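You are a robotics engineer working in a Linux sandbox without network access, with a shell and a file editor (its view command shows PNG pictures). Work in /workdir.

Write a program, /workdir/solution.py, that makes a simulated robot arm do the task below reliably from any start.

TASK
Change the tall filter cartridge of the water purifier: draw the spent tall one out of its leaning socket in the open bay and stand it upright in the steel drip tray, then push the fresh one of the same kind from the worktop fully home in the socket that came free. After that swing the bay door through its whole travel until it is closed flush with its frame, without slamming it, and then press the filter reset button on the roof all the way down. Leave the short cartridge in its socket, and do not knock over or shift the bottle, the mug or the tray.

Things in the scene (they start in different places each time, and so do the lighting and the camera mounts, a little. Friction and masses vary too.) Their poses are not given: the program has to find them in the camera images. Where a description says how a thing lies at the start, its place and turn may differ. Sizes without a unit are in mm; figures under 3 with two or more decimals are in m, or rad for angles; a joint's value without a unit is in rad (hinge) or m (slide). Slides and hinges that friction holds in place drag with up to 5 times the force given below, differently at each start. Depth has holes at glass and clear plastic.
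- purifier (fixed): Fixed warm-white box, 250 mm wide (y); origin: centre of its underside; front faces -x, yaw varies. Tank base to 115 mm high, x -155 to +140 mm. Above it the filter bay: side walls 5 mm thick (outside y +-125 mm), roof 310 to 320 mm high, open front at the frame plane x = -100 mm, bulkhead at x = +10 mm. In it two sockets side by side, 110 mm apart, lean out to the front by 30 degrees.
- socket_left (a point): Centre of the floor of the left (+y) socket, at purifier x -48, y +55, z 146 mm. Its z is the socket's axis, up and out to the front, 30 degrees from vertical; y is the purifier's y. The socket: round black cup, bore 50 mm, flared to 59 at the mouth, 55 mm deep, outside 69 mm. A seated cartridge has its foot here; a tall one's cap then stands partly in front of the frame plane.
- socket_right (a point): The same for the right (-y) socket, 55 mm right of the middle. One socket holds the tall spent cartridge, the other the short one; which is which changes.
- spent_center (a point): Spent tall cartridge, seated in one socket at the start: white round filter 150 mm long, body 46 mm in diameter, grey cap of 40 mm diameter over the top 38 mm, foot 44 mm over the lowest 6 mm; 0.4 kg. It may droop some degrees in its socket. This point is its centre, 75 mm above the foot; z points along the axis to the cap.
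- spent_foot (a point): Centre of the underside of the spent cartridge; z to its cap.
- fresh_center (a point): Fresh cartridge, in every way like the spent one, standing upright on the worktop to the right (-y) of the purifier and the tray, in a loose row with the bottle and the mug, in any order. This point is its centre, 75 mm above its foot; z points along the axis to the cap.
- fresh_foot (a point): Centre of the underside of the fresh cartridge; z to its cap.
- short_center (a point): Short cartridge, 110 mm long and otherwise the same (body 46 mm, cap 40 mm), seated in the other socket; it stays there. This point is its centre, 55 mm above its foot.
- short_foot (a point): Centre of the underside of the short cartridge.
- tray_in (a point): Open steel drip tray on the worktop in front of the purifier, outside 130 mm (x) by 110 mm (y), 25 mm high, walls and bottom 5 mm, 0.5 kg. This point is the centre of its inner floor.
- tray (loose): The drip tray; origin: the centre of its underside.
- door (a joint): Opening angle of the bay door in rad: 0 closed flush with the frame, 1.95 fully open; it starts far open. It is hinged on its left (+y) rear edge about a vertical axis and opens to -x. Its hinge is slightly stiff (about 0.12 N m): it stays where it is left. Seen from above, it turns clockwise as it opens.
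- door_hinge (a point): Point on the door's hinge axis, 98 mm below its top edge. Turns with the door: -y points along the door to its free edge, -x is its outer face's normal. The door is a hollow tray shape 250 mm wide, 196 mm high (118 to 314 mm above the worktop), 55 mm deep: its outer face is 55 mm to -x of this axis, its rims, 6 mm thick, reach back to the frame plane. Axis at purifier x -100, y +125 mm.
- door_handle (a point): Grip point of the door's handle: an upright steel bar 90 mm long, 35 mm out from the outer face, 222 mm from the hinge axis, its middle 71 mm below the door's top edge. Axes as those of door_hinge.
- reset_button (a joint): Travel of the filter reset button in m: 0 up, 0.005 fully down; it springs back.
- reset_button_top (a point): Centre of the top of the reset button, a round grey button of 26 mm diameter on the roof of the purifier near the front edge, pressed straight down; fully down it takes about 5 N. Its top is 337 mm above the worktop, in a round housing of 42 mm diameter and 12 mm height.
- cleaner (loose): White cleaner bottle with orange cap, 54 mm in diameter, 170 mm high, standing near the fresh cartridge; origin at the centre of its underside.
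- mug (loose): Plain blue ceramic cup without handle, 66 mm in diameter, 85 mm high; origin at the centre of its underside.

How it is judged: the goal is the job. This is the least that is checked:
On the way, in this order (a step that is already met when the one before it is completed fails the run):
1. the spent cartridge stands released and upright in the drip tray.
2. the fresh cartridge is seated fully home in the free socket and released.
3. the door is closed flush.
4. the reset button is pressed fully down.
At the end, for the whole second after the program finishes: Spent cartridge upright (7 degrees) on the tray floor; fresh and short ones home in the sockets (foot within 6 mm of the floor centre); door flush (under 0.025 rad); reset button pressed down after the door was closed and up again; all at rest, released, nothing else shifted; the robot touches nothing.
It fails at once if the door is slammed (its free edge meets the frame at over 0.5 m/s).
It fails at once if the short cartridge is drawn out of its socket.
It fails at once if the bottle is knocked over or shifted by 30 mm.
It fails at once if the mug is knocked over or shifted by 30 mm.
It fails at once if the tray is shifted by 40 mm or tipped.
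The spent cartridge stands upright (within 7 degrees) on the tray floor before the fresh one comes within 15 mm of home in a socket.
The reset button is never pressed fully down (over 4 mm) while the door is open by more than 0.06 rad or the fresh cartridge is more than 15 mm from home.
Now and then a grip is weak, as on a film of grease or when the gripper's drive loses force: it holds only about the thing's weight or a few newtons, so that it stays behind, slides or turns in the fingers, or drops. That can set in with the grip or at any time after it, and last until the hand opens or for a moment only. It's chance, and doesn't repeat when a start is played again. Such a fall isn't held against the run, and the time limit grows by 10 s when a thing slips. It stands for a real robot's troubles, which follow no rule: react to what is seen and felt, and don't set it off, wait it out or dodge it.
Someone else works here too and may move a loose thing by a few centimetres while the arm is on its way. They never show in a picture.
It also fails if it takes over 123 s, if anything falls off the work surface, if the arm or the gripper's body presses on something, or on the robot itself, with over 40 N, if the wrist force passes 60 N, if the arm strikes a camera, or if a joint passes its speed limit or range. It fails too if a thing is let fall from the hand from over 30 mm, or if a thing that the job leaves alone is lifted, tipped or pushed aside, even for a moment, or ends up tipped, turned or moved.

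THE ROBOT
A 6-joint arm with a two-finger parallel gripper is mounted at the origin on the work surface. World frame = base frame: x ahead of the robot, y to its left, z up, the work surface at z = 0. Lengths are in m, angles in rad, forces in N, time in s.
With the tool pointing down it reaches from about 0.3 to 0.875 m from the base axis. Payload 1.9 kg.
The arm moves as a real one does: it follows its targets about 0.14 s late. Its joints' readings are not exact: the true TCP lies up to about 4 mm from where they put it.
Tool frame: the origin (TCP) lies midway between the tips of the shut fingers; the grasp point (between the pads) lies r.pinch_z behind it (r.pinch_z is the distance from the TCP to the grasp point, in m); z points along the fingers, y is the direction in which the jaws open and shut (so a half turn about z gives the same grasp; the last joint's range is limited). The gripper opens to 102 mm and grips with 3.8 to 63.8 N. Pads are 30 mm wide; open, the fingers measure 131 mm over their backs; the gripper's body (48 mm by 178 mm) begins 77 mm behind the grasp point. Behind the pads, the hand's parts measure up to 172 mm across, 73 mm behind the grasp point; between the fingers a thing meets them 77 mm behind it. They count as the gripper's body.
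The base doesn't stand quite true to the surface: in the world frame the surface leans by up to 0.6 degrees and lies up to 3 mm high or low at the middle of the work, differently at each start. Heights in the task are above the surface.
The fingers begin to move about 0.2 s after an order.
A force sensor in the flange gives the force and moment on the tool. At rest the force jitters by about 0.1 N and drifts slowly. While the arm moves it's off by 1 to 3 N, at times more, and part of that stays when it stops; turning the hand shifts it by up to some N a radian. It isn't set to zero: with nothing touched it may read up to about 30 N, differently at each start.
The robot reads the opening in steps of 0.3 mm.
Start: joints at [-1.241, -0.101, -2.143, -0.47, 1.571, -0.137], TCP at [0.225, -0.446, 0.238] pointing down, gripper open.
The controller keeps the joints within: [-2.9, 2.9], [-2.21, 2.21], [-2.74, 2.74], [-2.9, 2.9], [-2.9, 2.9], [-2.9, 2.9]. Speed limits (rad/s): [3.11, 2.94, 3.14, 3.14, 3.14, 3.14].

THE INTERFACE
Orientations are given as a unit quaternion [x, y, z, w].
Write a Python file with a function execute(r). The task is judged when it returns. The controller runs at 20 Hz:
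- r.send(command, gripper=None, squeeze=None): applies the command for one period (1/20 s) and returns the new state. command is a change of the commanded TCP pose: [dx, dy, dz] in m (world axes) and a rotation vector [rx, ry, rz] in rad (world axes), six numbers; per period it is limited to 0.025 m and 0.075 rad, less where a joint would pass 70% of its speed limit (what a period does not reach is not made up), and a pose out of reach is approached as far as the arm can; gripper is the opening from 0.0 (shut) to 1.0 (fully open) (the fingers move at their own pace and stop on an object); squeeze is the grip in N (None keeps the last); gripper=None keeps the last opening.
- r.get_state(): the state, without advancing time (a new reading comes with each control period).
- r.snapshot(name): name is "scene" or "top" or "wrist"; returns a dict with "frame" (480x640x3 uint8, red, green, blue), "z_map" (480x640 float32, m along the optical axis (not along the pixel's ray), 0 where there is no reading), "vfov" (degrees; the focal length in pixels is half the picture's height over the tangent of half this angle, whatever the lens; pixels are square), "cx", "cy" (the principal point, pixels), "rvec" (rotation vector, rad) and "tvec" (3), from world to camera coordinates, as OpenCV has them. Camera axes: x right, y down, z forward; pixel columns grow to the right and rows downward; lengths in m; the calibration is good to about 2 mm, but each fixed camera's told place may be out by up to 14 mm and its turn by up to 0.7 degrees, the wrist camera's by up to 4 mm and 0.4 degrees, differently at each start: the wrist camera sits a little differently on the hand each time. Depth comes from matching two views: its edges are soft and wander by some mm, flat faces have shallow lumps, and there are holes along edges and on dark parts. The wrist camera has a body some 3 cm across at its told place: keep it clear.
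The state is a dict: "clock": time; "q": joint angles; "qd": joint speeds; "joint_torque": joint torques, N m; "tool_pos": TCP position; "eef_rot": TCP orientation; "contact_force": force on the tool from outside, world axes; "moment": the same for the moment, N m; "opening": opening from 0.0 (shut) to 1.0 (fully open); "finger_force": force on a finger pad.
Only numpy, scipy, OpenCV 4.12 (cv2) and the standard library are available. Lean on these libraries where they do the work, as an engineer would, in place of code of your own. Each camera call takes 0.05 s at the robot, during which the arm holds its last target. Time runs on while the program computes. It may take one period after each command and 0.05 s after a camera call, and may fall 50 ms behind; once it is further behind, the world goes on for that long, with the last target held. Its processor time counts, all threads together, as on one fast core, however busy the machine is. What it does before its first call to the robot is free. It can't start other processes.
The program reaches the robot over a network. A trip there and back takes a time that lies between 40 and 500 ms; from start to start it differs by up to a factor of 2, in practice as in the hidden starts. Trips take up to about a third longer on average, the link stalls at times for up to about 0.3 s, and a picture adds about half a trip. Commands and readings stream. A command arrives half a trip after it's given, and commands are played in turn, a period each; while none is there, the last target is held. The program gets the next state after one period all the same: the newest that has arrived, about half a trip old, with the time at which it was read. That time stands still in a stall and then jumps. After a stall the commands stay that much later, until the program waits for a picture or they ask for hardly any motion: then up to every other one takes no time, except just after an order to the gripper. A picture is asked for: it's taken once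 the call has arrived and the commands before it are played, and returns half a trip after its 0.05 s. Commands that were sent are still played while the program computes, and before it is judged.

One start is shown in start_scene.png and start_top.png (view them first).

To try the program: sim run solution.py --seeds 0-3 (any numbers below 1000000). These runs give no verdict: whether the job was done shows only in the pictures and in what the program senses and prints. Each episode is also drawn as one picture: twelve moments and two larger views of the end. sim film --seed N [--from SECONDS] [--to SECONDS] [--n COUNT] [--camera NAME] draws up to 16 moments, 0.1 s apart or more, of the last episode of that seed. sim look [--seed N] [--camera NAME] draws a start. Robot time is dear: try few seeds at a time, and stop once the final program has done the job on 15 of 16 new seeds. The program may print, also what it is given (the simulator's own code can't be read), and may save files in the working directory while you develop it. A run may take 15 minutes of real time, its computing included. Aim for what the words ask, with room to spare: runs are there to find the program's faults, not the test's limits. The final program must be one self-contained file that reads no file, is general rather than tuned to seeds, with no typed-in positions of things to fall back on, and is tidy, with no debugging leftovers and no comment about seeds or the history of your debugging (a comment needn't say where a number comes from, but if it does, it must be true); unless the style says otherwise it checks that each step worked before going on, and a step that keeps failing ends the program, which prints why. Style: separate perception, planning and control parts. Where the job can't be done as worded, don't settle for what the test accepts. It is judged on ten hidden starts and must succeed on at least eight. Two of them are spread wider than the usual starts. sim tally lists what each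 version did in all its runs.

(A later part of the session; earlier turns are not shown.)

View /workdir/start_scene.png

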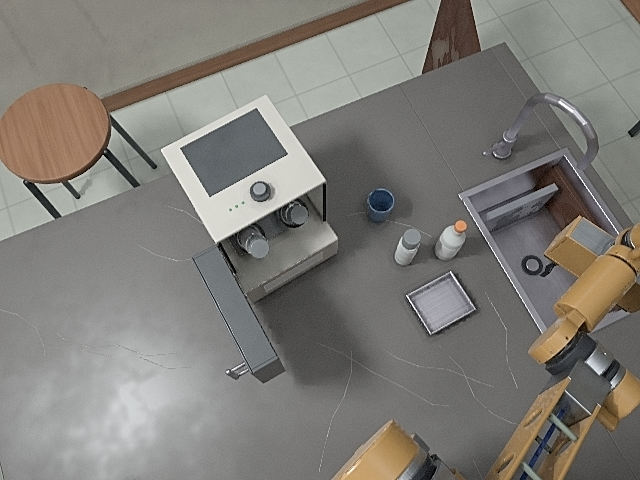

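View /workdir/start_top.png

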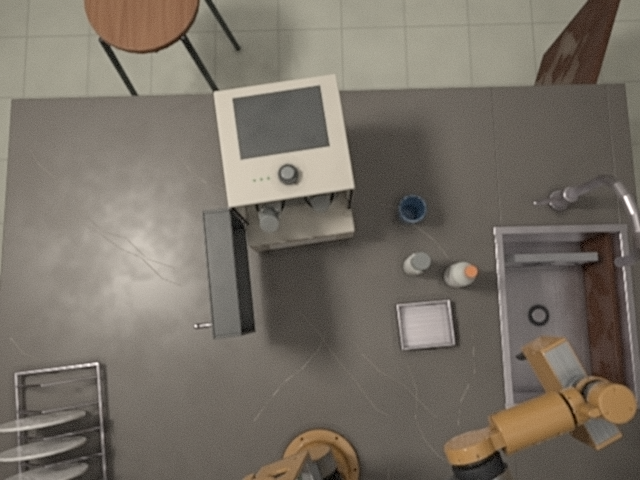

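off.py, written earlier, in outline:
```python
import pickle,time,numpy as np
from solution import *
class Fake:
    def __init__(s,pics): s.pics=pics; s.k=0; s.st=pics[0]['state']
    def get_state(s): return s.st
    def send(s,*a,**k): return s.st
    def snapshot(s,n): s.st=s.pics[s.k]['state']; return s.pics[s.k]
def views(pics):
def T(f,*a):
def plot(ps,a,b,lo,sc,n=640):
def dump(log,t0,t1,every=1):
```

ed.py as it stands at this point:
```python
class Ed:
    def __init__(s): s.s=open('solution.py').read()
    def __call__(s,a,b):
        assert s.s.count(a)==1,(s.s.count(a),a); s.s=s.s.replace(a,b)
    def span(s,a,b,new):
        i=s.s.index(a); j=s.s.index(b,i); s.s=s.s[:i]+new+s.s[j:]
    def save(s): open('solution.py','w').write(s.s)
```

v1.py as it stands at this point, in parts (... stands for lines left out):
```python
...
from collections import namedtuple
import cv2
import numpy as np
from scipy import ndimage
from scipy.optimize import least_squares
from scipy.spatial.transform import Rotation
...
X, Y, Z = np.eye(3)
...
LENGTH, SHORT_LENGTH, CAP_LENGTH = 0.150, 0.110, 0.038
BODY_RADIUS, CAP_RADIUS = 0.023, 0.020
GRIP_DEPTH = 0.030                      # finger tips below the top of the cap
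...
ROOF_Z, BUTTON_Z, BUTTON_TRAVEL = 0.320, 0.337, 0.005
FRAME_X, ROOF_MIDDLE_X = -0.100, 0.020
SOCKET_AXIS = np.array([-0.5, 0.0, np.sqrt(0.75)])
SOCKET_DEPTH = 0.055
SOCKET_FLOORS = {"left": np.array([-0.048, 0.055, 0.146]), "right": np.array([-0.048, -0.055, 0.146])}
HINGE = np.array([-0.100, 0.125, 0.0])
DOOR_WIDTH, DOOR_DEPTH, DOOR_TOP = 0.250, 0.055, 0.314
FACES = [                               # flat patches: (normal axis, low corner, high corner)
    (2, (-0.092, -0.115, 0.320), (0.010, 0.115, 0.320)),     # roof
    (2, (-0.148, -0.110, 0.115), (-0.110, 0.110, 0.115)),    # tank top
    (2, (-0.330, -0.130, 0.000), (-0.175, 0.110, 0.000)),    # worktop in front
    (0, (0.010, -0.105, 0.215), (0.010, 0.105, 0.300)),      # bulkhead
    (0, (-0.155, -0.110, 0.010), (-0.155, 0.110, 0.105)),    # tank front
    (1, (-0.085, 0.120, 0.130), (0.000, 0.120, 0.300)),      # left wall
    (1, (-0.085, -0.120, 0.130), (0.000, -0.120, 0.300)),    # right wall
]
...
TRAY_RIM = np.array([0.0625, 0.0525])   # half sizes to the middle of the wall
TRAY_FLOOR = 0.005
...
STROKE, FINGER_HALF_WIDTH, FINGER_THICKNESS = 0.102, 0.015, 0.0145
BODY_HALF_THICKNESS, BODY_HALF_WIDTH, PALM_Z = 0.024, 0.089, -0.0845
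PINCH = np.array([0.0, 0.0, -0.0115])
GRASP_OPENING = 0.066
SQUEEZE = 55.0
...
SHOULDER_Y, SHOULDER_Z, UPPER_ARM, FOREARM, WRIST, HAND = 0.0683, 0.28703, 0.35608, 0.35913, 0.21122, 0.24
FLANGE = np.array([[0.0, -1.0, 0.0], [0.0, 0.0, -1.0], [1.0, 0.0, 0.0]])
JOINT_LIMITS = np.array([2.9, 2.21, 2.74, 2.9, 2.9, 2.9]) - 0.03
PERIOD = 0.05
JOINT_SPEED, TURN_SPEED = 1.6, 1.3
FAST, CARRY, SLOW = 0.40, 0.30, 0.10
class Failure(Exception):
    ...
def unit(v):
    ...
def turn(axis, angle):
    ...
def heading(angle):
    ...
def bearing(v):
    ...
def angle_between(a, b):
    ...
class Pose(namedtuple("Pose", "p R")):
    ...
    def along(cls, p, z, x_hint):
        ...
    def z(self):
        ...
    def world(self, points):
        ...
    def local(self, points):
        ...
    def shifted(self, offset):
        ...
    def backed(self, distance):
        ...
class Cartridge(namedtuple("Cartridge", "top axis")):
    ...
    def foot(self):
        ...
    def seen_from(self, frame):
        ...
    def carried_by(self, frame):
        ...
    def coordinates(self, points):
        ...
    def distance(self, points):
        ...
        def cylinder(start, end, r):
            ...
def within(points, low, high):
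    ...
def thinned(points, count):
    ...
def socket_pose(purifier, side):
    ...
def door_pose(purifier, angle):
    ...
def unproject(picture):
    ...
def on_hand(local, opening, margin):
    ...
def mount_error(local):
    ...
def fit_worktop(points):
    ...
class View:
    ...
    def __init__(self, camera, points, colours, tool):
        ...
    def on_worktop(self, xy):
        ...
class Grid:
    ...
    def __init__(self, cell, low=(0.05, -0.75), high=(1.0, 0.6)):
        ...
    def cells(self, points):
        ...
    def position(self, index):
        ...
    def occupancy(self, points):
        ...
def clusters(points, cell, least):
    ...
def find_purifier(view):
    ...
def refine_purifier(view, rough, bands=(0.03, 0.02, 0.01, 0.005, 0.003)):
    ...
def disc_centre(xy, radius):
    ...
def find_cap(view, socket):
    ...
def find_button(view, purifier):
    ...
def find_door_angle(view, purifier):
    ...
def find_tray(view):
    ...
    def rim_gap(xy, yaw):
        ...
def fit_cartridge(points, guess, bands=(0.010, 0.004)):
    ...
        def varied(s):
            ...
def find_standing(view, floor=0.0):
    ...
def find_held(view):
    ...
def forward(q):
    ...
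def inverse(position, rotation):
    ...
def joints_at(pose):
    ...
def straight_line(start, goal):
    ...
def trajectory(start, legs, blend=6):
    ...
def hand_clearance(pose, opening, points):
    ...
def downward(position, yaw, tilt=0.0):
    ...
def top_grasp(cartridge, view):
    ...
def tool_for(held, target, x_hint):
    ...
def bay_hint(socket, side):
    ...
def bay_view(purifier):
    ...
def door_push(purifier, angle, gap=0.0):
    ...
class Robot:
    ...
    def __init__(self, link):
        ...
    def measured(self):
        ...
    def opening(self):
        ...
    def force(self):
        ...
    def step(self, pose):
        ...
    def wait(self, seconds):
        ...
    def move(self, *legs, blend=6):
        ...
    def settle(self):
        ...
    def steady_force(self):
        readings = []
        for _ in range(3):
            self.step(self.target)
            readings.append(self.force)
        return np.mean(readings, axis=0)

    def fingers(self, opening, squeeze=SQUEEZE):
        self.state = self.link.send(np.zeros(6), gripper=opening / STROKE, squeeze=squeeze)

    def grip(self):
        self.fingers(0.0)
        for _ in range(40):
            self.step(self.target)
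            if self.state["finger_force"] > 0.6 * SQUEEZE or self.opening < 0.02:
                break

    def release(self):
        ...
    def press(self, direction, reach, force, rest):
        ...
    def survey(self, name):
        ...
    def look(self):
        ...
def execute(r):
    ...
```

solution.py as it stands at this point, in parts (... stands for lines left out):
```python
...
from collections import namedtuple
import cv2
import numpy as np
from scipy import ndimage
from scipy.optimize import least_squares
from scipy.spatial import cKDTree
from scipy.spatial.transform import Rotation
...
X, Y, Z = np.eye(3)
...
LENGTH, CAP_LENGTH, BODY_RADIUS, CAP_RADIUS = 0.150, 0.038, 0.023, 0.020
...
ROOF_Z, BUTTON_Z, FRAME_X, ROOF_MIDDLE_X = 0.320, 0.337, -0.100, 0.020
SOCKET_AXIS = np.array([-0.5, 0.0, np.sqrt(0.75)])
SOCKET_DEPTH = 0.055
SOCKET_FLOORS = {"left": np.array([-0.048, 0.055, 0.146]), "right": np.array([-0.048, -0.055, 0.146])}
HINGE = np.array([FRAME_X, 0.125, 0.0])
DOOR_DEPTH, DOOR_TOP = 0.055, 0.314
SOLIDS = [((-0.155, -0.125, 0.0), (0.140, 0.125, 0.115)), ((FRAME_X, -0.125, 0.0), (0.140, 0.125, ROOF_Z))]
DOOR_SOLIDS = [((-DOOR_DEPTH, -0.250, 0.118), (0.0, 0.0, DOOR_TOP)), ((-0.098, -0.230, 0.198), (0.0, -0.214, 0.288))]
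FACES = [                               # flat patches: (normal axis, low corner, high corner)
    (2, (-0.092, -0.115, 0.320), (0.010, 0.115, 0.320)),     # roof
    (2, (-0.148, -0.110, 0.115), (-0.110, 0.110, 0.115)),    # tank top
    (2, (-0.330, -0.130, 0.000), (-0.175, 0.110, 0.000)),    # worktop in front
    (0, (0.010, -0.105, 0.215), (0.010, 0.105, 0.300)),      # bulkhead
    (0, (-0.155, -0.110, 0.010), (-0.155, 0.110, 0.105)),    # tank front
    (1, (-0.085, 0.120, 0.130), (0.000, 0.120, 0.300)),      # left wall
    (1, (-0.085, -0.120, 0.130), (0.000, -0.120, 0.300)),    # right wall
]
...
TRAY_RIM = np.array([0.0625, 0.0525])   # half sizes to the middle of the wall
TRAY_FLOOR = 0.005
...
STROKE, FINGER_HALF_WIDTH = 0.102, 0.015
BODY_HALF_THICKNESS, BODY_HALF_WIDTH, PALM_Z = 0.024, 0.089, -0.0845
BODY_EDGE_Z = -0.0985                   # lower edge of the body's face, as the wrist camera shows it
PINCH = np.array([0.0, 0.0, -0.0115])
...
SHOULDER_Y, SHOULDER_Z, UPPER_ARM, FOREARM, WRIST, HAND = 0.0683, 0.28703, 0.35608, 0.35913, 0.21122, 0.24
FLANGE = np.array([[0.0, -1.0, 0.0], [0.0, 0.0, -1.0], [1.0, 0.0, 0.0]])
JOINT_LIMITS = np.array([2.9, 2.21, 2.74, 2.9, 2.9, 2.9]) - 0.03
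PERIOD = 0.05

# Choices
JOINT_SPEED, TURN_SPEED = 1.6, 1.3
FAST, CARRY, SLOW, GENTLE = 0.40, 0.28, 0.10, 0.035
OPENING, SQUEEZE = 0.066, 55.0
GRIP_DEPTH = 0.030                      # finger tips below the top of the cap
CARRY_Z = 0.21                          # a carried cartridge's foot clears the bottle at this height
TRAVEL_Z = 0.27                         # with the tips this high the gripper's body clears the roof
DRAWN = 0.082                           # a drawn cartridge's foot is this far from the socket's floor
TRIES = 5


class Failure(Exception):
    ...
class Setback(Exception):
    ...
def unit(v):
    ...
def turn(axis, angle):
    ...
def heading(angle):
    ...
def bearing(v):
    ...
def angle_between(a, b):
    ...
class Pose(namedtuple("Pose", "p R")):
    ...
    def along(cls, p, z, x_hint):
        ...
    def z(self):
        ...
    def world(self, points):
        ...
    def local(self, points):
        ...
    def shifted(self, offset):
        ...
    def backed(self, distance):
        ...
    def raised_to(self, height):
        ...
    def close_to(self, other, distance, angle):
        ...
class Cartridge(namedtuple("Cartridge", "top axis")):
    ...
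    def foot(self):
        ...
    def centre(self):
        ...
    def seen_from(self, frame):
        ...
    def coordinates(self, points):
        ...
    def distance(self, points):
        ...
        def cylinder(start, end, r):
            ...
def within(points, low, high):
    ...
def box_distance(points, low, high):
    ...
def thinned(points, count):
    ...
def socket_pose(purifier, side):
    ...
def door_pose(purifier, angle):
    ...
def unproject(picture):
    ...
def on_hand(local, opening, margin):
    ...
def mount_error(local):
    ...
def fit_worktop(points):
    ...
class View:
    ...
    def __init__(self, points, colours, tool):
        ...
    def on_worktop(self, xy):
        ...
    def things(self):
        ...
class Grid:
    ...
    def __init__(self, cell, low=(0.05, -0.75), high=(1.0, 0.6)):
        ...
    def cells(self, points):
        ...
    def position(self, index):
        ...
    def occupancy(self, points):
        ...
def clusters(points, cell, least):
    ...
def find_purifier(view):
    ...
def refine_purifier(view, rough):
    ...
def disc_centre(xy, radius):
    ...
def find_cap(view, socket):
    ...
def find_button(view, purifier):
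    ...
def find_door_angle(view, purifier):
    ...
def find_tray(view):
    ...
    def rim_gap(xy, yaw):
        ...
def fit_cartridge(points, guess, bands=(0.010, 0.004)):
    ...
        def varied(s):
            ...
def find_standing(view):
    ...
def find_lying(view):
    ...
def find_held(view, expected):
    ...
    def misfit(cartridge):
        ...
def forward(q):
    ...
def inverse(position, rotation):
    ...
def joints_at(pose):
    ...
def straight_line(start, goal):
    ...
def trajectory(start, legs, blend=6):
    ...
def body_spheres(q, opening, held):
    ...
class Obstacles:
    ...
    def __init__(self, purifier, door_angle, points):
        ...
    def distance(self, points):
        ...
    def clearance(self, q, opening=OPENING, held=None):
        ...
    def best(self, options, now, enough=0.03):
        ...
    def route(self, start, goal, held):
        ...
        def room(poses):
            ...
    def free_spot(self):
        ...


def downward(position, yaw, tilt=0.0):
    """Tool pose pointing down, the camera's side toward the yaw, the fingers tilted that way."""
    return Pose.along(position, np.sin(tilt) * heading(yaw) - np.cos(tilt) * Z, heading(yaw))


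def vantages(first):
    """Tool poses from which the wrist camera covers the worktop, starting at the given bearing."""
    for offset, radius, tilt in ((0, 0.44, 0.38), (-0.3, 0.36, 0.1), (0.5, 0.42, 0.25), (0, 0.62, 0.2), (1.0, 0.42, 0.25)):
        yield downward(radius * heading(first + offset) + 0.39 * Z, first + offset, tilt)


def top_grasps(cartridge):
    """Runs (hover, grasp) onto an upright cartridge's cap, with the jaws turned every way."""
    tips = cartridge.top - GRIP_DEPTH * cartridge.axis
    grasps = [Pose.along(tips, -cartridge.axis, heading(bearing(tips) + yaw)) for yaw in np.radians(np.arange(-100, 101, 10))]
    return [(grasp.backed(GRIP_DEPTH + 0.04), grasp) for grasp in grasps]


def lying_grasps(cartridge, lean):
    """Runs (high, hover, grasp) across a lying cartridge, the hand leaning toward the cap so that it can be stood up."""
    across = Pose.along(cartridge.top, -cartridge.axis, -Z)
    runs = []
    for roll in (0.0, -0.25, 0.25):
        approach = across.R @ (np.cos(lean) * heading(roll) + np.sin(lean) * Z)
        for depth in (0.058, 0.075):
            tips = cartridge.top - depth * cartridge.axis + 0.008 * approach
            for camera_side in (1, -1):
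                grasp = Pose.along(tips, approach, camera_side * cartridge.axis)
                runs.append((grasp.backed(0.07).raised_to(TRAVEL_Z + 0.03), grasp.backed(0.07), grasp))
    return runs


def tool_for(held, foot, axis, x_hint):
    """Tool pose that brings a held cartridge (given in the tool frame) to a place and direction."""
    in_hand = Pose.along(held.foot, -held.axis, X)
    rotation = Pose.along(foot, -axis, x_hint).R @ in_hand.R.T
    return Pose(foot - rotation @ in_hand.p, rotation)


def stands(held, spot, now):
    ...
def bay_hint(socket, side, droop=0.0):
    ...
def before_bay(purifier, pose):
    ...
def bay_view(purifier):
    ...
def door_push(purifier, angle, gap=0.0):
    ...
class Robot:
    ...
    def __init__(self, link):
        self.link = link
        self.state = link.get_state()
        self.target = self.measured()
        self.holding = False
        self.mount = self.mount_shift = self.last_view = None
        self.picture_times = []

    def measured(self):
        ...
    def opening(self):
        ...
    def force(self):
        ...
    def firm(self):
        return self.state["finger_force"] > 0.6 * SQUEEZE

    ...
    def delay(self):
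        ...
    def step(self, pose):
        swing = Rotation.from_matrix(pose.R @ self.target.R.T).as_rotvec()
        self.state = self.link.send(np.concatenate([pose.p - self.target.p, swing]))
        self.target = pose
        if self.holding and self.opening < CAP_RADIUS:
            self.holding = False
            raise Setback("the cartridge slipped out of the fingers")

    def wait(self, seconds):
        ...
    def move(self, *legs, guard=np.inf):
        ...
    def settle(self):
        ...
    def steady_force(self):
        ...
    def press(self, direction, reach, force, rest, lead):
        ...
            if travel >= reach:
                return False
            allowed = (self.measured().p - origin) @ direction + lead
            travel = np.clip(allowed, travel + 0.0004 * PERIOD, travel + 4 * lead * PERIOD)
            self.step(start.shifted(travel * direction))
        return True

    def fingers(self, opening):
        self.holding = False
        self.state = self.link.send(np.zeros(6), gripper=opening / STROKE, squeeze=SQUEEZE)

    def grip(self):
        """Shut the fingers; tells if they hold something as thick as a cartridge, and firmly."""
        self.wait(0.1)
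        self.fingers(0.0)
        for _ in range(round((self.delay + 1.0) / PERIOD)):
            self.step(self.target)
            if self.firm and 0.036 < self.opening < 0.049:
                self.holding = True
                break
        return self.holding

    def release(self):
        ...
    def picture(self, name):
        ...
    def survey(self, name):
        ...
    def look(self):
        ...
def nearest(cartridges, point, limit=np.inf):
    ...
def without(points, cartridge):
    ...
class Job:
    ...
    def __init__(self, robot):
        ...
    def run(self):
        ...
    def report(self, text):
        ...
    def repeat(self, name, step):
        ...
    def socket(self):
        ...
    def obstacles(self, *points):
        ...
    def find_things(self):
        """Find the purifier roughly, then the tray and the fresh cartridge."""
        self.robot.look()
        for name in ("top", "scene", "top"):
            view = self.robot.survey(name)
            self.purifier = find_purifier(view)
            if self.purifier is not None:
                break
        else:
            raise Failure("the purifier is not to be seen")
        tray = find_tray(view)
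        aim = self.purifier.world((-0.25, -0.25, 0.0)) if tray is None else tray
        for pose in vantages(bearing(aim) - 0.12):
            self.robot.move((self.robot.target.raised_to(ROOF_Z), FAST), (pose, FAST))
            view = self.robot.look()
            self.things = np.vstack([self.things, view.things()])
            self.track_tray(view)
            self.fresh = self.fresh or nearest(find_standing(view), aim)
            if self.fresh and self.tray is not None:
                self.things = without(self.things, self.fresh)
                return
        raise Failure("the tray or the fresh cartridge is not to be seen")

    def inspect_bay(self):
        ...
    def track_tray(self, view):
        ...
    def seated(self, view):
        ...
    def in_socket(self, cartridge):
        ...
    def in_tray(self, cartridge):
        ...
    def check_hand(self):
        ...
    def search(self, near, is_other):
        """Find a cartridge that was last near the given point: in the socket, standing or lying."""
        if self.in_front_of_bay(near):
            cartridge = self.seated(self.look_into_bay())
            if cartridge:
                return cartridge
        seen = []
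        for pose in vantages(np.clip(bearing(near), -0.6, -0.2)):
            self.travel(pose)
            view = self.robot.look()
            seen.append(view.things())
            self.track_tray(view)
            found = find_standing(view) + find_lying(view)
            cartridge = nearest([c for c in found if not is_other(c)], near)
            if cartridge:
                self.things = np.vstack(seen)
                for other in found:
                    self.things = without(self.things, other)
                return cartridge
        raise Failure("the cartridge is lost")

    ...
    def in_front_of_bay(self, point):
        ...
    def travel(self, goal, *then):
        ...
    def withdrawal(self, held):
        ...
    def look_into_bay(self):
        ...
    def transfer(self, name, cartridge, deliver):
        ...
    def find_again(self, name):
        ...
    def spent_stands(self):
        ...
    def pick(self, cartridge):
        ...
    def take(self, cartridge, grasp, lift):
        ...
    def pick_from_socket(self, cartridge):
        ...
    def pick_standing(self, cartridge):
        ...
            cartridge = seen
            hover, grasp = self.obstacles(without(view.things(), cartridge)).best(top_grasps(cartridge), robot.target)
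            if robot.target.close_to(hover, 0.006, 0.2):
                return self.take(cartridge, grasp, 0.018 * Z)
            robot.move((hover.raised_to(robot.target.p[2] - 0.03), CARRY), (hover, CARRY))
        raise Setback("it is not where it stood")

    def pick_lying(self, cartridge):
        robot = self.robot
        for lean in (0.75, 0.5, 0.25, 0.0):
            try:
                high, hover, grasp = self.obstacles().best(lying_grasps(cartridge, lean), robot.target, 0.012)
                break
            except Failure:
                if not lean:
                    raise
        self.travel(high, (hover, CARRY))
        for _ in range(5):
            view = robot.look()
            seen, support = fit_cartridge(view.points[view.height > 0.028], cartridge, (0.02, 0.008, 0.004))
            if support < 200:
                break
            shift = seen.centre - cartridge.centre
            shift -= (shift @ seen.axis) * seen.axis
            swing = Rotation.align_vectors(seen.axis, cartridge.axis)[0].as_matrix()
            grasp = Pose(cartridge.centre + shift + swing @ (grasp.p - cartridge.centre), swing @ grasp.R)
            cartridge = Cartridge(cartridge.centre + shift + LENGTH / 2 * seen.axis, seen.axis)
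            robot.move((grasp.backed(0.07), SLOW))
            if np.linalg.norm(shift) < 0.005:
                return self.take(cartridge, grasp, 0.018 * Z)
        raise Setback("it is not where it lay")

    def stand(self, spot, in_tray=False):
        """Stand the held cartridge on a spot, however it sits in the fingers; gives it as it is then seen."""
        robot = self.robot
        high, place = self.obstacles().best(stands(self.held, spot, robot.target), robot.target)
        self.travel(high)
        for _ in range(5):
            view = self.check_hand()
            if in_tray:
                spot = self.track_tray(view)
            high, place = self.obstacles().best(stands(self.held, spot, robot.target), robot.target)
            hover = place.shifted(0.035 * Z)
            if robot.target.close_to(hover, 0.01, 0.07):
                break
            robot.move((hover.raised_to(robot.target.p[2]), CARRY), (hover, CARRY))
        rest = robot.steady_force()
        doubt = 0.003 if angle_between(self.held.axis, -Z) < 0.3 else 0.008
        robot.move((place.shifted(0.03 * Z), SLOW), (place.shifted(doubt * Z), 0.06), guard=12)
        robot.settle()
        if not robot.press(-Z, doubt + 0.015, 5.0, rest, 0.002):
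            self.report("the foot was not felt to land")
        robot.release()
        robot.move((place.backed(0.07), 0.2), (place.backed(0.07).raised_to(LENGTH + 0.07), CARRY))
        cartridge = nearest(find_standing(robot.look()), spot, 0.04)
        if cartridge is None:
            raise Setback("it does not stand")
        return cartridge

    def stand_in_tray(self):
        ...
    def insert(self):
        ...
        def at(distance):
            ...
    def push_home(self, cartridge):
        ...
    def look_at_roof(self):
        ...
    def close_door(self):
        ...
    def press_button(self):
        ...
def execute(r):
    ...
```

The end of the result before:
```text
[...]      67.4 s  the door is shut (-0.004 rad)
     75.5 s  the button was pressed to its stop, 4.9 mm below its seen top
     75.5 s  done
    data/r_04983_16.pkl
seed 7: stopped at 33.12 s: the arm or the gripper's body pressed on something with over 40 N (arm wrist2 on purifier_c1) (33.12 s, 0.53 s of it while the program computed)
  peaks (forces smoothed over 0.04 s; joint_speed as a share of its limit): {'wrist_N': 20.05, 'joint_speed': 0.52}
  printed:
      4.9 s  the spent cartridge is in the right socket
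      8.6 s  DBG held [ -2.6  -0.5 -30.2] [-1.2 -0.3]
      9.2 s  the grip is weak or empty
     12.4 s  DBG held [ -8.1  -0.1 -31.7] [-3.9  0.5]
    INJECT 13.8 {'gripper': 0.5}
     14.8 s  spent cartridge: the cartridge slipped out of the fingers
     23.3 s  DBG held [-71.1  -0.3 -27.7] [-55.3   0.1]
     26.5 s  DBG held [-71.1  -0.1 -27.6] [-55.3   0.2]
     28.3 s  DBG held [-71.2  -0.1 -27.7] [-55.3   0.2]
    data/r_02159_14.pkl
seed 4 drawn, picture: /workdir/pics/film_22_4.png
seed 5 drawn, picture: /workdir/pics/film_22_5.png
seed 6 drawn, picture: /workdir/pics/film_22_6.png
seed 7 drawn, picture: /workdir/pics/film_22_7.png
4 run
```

```bash
cd /workdir; python3 -c "
from off import *
l,p=pickle.load(open('data/r_02885_13.pkl','rb'))
log,pics=pickle.load(open('data/r_02159_14.pkl','rb'))
sheet(p[4:]+pics[4:],cols=4)
print([np.round(x['state']['q'],2) for x in pics[5:]])
dump(log,7,9.5,4); dump(log,29,34,4)"; sim film --seed 7 --from 13.5 --to 33 --n 16
```

View /workdir/pics/a.png

View /workdir/pics/film_22_7.png

```text
[array([-0.03,  0.12, -2.32, -1.42,  1.56,  0.01]), array([-0.56, -0.63, -2.31, -0.48,  1.64, -0.18]), array([-0.77,  0.39, -1.89, -0.35,  1.84, -2.52]), array([-0.74,  0.44, -1.99, -0.51,  1.85, -2.48]), array([-0.27,  0.64, -1.02,  1.02,  0.65, -0.37]), array([-0.27,  0.8 , -1.26,  0.63,  0.64, -0.36])]
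7.13 [588.7  50.8 251.6] [-0.1  0.1 -1.1] [-1.4 -9.5  1. ] [-0.11  0.45 -0.17] 66.0 0.0 
7.33 [588.7  50.7 251.7] [-0.3  0.2 -0.8] [-1.6 -9.6  1.6] [-0.18  0.43 -0.22] 39.3 55.0 
7.54 [588.9  50.6 251.7] [-3.5  0.3  4.4] [-3.6 -9.4  4.4] [-0.2   0.53 -0.23] 39.3 55.0 
7.72 [588.9  50.6 251.7] [-8.2  0.5 12. ] [-3.1 -9.3  2.6] [-0.18  0.57 -0.23] 39.3 55.0 
7.90 [586.7  50.7 253.2] [-7.3  0.5 12.8] [ 2.  -9.2 -3. ] [-0.13  0.03 -0.19] 39.3 55.0 
8.12 [581.7  50.9 263. ] [-2.3  0.3  2.9] [-0.9 -9.  -3.5] [-0.1   0.65 -0.17] 39.3 55.0 
8.78 [579.5  50.9 266.3] [ 1.2  0.2 -2.5] [ 0.2 -9.9 -3. ] [-0.11  0.54 -0.19] 39.3 31.8 
8.97 [579.5  50.9 266.3] [ 5.6  0.  -9.8] [  0.6 -10.   -2.7] [-0.11  0.51 -0.19] 39.3 31.8 
9.17 [580.8  50.9 265.3] [  6.8  -0.  -13.1] [-2.9 -9.1  2.9] [-0.1   0.51 -0.18] 39.3 31.8 
9.34 [584.3  50.8 258.8] [ 3.4  0.1 -6.7] [-2.5 -9.5  3.6] [-0.13  0.37 -0.18] 39.3 31.8 
29.11 [ 482.4 -258.4  109.5] [  1.5   3.2 -18.5] [ 0.3 -8.  -4.7] [ 0.97 -1.31  0.17] 45.3 55.0 
29.28 [ 483.9 -256.   102.4] [  0.1   0.7 -15.1] [-1.1 -8.2 -4.5] [ 0.99 -1.26  0.14] 45.3 55.0 
29.48 [ 484.2 -255.4   92.1] [-0.3  0.1 -4.8] [ 0.2 -7.7 -4.7] [ 1.02 -1.34  0.15] 45.3 55.0 
29.69 [ 484.1 -255.3   87.9] [-0.1  0.1 -0.6] [-0.9 -8.3 -5. ] [ 1.   -1.3   0.16] 45.3 55.0 
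29.90 [ 484.2 -255.4   87.8] [-0.3  0.1 -1.4] [-1.  -8.2 -4.9] [ 0.99 -1.29  0.16] 45.3 55.0 
30.10 [ 484.1 -255.3   87.7] [-0.2  0.1 -2.6] [-1.  -7.9 -4.8] [ 0.99 -1.28  0.15] 45.3 55.0 
30.28 [ 484.2 -255.4   87.1] [-0.3  0.1 -2.3] [-0.8 -8.1 -4.6] [ 0.98 -1.29  0.16] 45.3 55.0 
30.51 [ 484.  -255.3   85.5] [-0.   0.  -2.1] [-0.6 -8.  -4.5] [ 1.   -1.29  0.15] 45.3 55.0 
30.71 [ 484.2 -255.3   85.3] [-0.2  0.1 -2.5] [-0.7 -7.7 -4.6] [ 0.99 -1.28  0.15] 45.3 55.0 
30.89 [ 484.  -255.3   83.9] [-0.1  0.1 -2.2] [-0.3 -8.1 -5.1] [ 1.   -1.3   0.15] 45.3 55.0 
31.10 [ 484.  -255.3   83. ] [-0.   0.  -2.5] [-0.1 -8.3 -5.3] [ 0.99 -1.31  0.16] 45.3 55.0 
31.28 [ 484.1 -255.3   82.3] [-0.2  0.1 -2.3] [-0.2 -8.4 -4.8] [ 0.98 -1.3   0.17] 45.3 55.0 
31.48 [ 484.  -255.3   80.9] [-0.   0.  -2.3] [-0.3 -8.2 -5.1] [ 0.99 -1.31  0.16] 45.3 55.0 
31.68 [ 484.  -255.3   80.7] [-0.1  0.1 -2.5] [-0.7 -7.6 -0.1] [ 0.48 -0.42 -0.02] 45.3 55.0 
31.91 [ 484.4 -255.5   80.5] [-0.4  0.3 -2.4] [-1.9 -4.3 16.4] [-1.18  2.45 -0.62] 45.3 55.0 
32.10 [ 484.4 -255.6   80.5] [-0.4  0.3 -2.4] [-2.4 -4.1 18.9] [-1.38  2.9  -0.81] 45.3 55.0 
32.29 [ 484.7 -255.7   80. ] [-0.8  0.4 -1.9] [-0.3 -8.2 -0.6] [ 0.42 -0.65  0.19] 50.3 0.0 
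32.48 [ 484.2 -255.6   78.4] [6.2 5.5 2. ] [-0.3 -7.7 -0.7] [ 0.44 -0.66  0.15] 65.6 0.0 
32.71 [ 484.1 -255.5   78.3] [29.8 24.7 10.7] [-0.4 -7.9 -0.4] [ 0.43 -0.65  0.16] 66.0 0.0 
32.90 [ 488.3 -252.2   80.4] [44.4 37.9 35.4] [-1.6 -8.4 -1.2] [ 0.43 -0.67  0.16] 66.0 0.0 
picture: /workdir/pics/part_0_7.png
```

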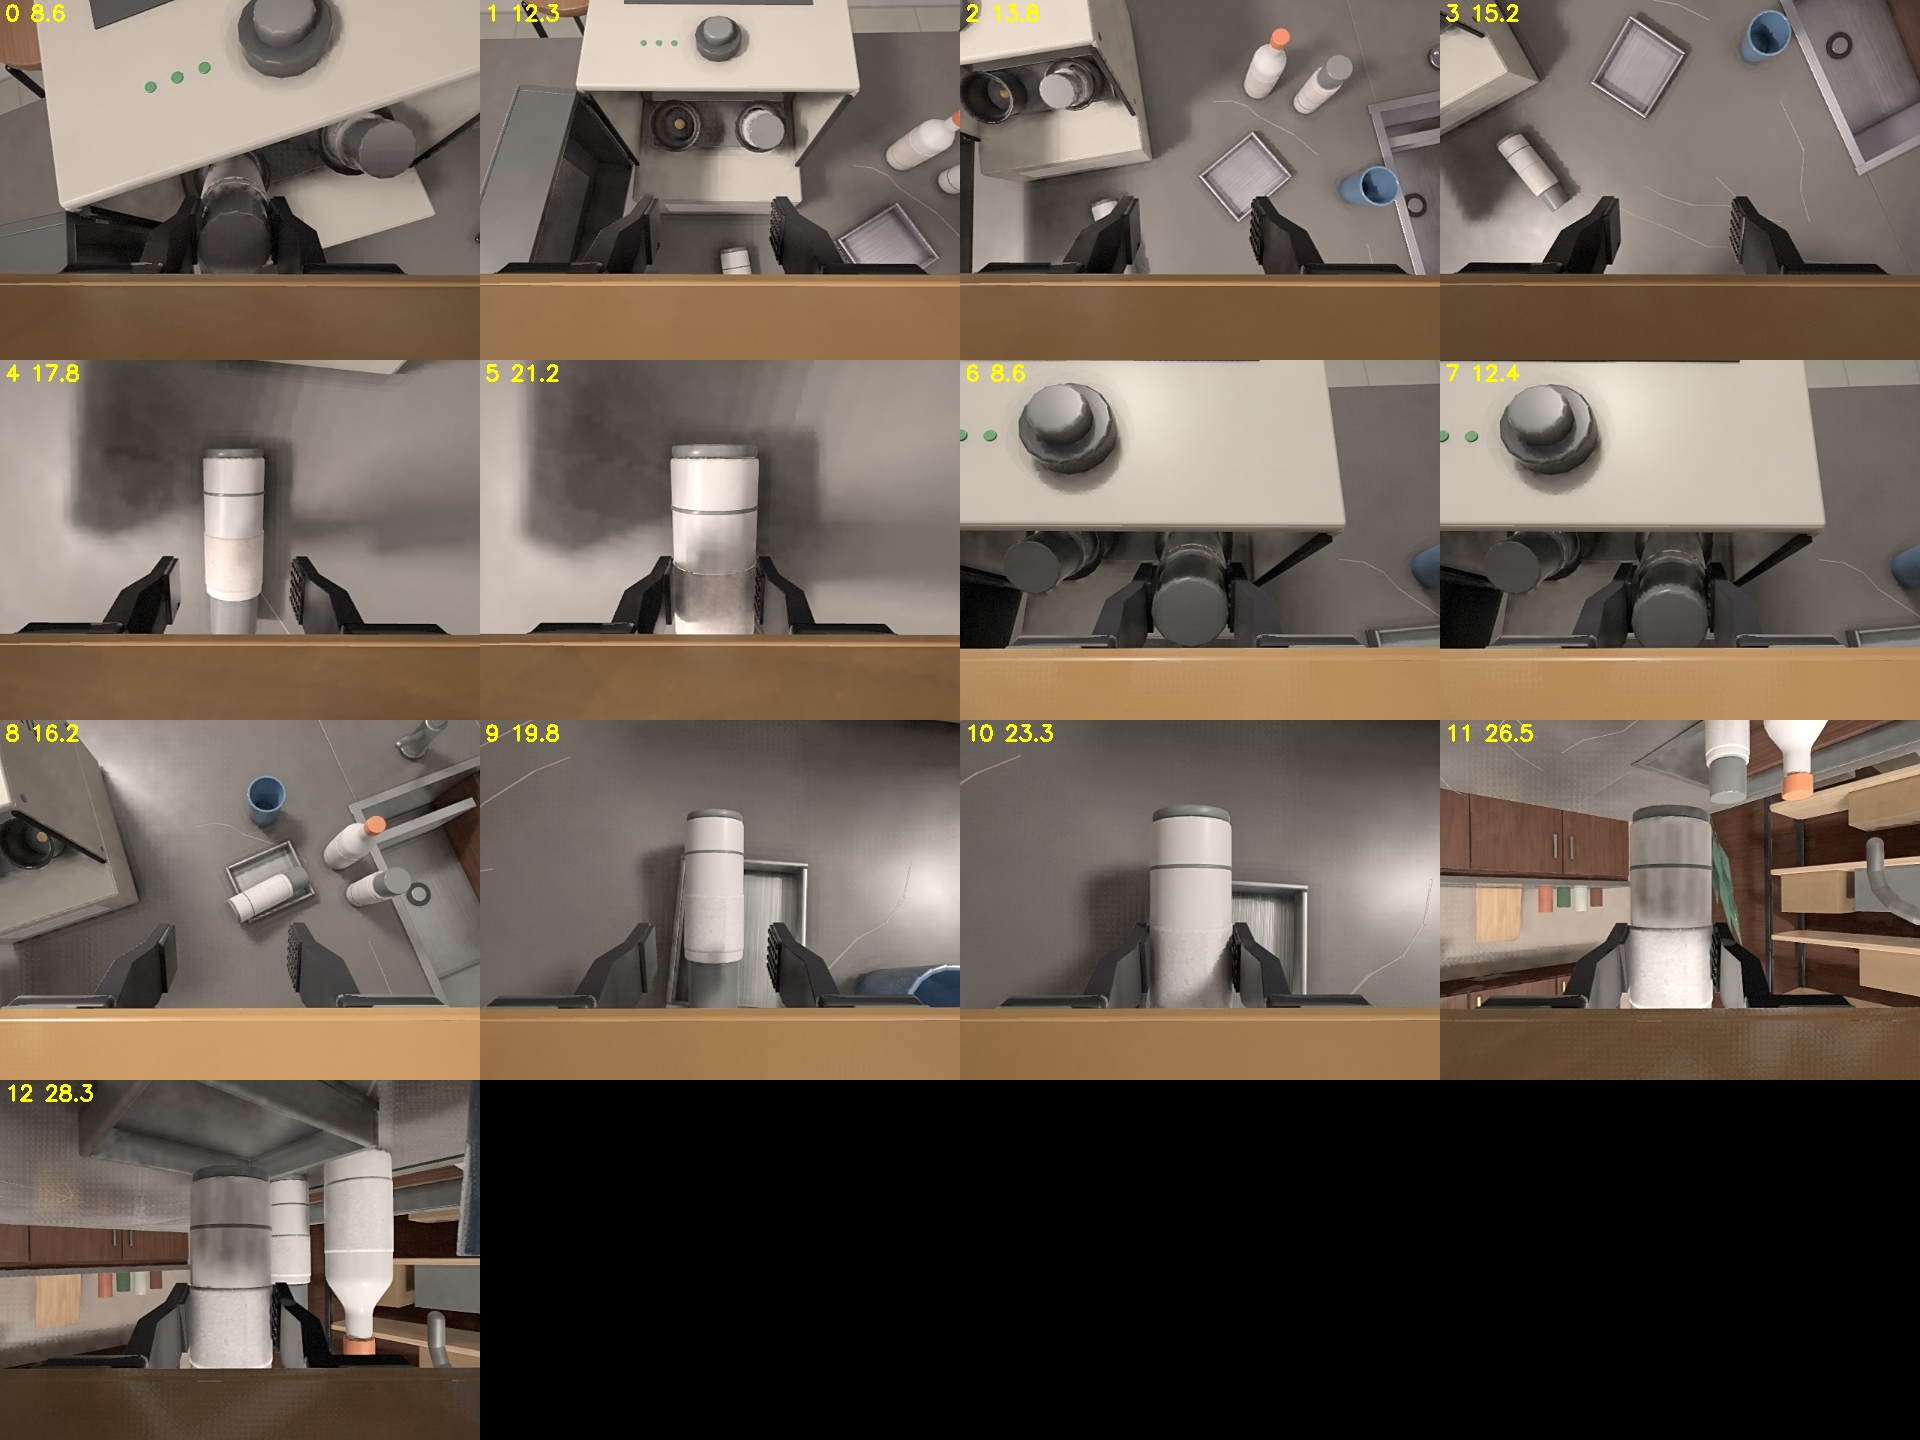

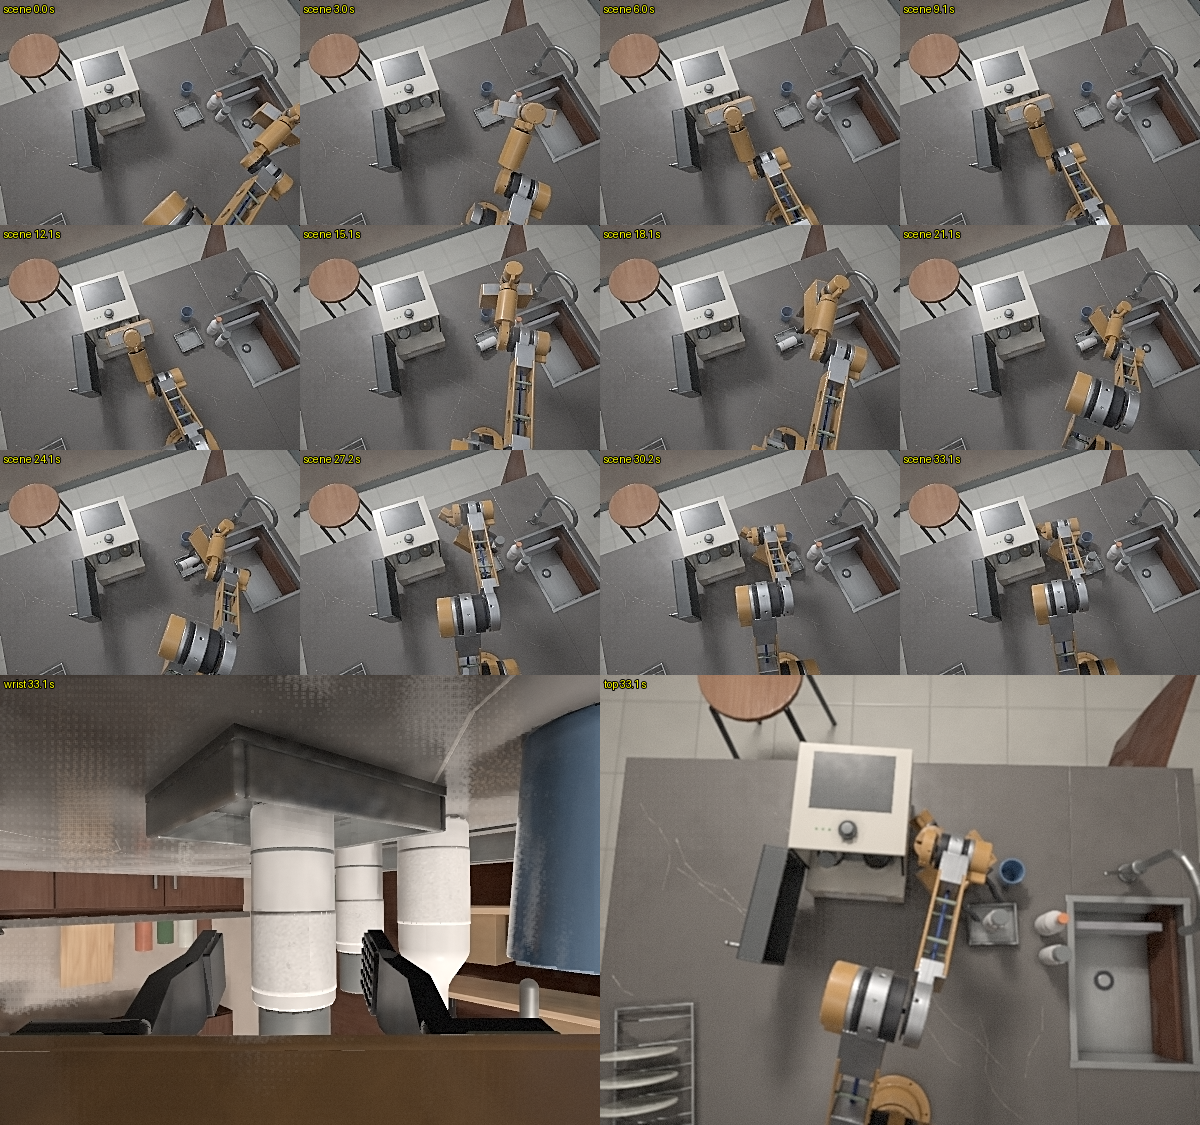

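```bash
cd /workdir; python3 - <<'E'
from ed import Ed
e=Ed()
e("OPENING, SQUEEZE = 0.066, 55.0\n","OPENING, SQUEEZE = 0.066, 55.0\nPIVOT_SQUEEZE = 6.5                     # light enough to let a cartridge swing between the pads\n")
e.span('def vantages','def top_grasps','''def vantages(towards, layout):
    """Tool poses from which the wrist camera covers the worktop about a bearing."""
    return [downward(radius * heading(towards + offset) + 0.39 * Z, towards + offset, tilt)
            for offset, radius, tilt in layout]


''')
e("TRIES = 5\n",'''TRIES = 5
# Wrist views, each a bearing offset, a distance from the base and a tilt
OVERVIEWS = [(0.0, 0.44, 0.38), (-0.3, 0.36, 0.1), (0.0, 0.60, 0.2), (0.4, 0.38, 0.1)]
SEARCH_VIEWS = [(0.0, 0.37, 0.1), (-0.15, 0.52, 0.25), (0.6, 0.37, 0.1), (-0.45, 0.33, 0.0), (1.1, 0.42, 0.2)]
''')
e("vantages(bearing(aim) - 0.12)","vantages(bearing(aim) - 0.12, OVERVIEWS)")
e("vantages(np.clip(bearing(near), -0.6, -0.2))","vantages(np.clip(bearing(near), -0.55, -0.1), SEARCH_VIEWS)")
e.span('def lying_grasps','def tool_for','''def raising(cartridge, grasp):
    """Tool poses that swing a lying cartridge, pinched by its cap, up about the edge of its foot."""
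    frame = Pose.along(cartridge.foot, cartridge.axis, -Z)
    edge = frame.world(BODY_RADIUS * X)
    arm = grasp.world(PINCH) - edge
    upright = Pose.along(grasp.p, -Z, np.cross(grasp.R[:, 1], -Z))
    righting = Rotation.from_matrix(upright.R @ grasp.R.T).as_rotvec()
    poses = []
    for share in np.linspace(0, 1, 7)[1:]:
        pinch = edge + turn(-frame.R[:, 1], share * angle_between(cartridge.axis, Z)) @ arm + 0.003 * share * Z
        rotation = turn(righting, share ** 2 / 2) @ grasp.R
        poses.append(Pose(pinch - rotation @ PINCH, rotation))
    return poses


def lying_grasps(cartridge):
    """Runs (high, hover, grasp, raising...) onto a lying cartridge's cap, the hand leaning various ways."""
    across = Pose.along(cartridge.top, -cartridge.axis, -Z)
    pinch = cartridge.top - 0.018 * cartridge.axis
    runs = []
    for roll, lean in ((0, 0), (0.3, 0), (-0.3, 0), (0.55, 0), (-0.55, 0), (0, 0.3), (0, -0.3), (0, -0.6)):
        approach = across.R @ (np.cos(lean) * heading(roll) + np.sin(lean) * Z)
        for camera_side in (1, -1):
            grasp = Pose.along(pinch - PINCH[2] * approach, approach, camera_side * cartridge.axis)
            hover = grasp.backed(0.085)
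            runs.append((hover.raised_to(TRAVEL_Z), hover.raised_to(0.19), hover, grasp, *raising(cartridge, grasp)))
    return runs


''')
e("Runs (high, hover, grasp, raising...)","Runs (high, lower, hover, grasp, raising...)")
e.span('    def pick_lying','    def stand(','''    def pick_lying(self, cartridge):
        """Pinch the cap lightly and raise it, so that the cartridge swings upright between the pads."""
        robot = self.robot
        obstacles = self.obstacles()
        high, _, hover, *_ = obstacles.best(lying_grasps(cartridge), downward(cartridge.top, bearing(cartridge.top)), 0.015)
        self.travel(high, (hover, CARRY))
        for _ in range(6):
            view = robot.look()
            cartridge, support = fit_cartridge(view.points[view.height > 0.028], cartridge, (0.025, 0.008, 0.004))
            if support < 200:
                break
            _, _, hover, grasp, *arc = obstacles.best(lying_grasps(cartridge), robot.target, 0.015)
            if not robot.target.close_to(hover, 0.008, 0.2):
                robot.move((hover, SLOW))
                continue
            robot.move((hover, SLOW), (grasp, SLOW), guard=20)
            if not robot.grip(PIVOT_SQUEEZE):
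                break
            robot.move(*[(pose, 0.09) for pose in arc])
            robot.wait(0.3)
            if not robot.grip():
                break
            self.held = Cartridge(PINCH - 0.018 * Z, -Z)
            robot.move((robot.target.shifted(0.015 * Z), SLOW))
            self.check_hand()
            return
        raise Setback("it cannot be raised from where it lay")

''')
e('''        doubt = 0.003 if angle_between(self.held.axis, -Z) < 0.3 else 0.008
        robot.move((place.shifted(0.03 * Z), SLOW), (place.shifted(doubt * Z), 0.06), guard=12)''','''        robot.move((place.shifted(0.03 * Z), SLOW), (place.shifted(0.003 * Z), 0.06), guard=12)''')
e("doubt + 0.015","0.02")
e('''        robot.move((place.backed(0.07), 0.2), (place.backed(0.07).raised_to(LENGTH + 0.07), CARRY))''','''        robot.move((place.raised_to(LENGTH + 0.075), 0.2))''')
e('''    def fingers(self, opening):
        self.holding = False
        self.state = self.link.send(np.zeros(6), gripper=opening / STROKE, squeeze=SQUEEZE)

    def grip(self):''','''    def fingers(self, opening, squeeze=SQUEEZE):
        self.holding, self.squeeze = False, squeeze
        self.state = self.link.send(np.zeros(6), gripper=opening / STROKE, squeeze=squeeze)

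    def grip(self, squeeze=SQUEEZE):''')
e("        self.fingers(0.0)\n        for _ in range(round((self.delay","        self.fingers(0.0, squeeze)\n        for _ in range(round((self.delay")
e('> 0.6 * SQUEEZE','> 0.6 * self.squeeze')
e("        self.holding = False\n        self.mount","        self.holding, self.squeeze = False, SQUEEZE\n        self.mount")
e.save()
E
cat > t7.py <<'E'
from off import *
for f,ks in (('data/r_02885_13.pkl',(7,8)),('data/r_02159_14.pkl',(6,7))):
    log,pics=pickle.load(open(f,'rb')); V=views(pics); F=refine_purifier(V[3],find_purifier(V[1]))
    c=T(find_lying,V[ks[0]])[0]
    T(fit_cartridge,V[ks[1]].points[V[ks[1]].height>.028],c,(.025,.008,.004))
    t=V[ks[0]].things(); O=Obstacles(F,1.8,t[c.distance(t)>.008])
    t0=time.process_time(); runs=lying_grasps(c)
    print([round(O.clearance(np.array([joints_at(p) for p in r])),3) for r in runs])
    r=O.best(runs,downward(c.top,bearing(c.top)),.015); print([ (p.p,p.z) for p in r[3::2]], time.process_time()-t0)
E
python3 t7.py
```

```text
find_lying 29 ms [Cartridge(top=array([0.3412, 0.0514, 0.0237]), axis=array([-0.9918, -0.1275,  0.0025]))]
fit_cartridge 9 ms (Cartridge(top=array([0.3419, 0.0535, 0.0235]), axis=array([-0.9917, -0.1288, -0.0025])), np.int64(4066))
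[-1.0, -1.0, -1.0, np.float64(-0.004), -1.0, np.float64(0.003), -1.0, np.float64(-0.007), -1.0, np.float64(0.001), -1.0, -1.0, -1.0, np.float64(-0.023), -1.0, np.float64(-0.025)]
[(array([0.3595, 0.0503, 0.0126]), array([ 0.0353, -0.2934, -0.9553])), (array([0.3885, 0.0542, 0.0764]), array([ 0.0334, -0.2776, -0.9601])), (array([0.4447, 0.062 , 0.117 ]), array([ 0.0277, -0.2296, -0.9729])), (array([0.513 , 0.0717, 0.1239]), array([ 0.0179, -0.1484, -0.9888]))] 0.03617879200000007
find_lying 62 ms [Cartridge(top=array([ 0.4745, -0.3148,  0.0217]), axis=array([ 0.1284, -0.972 , -0.1966]))]
fit_cartridge 15 ms (Cartridge(top=array([ 0.4749, -0.3145,  0.0227]), axis=array([ 0.1231, -0.9732, -0.1941])), np.int64(4404))
[np.float64(-0.022), np.float64(-0.003), np.float64(0.002), np.float64(0.002), np.float64(-0.006), np.float64(-0.006), np.float64(-0.021), np.float64(-0.021), np.float64(-0.022), np.float64(-0.004), np.float64(-0.03), np.float64(-0.03), np.float64(-0.003), np.float64(-0.003), np.float64(-0.004), np.float64(-0.004)]
Traceback (most recent call last):
  File "/workdir/t7.py", line 9, in <module>
    r=O.best(runs,downward(c.top,bearing(c.top)),.015); print([ (p.p,p.z) for p in r[3::2]], time.process_time()-t0)
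  File "/workdir/solution.py", line 586, in best
    raise Failure("no room for the hand at %s" % np.round(options[0][-1].p, 3))
solution.Failure: no room for the hand at [ 0.452 -0.141  0.152]
```

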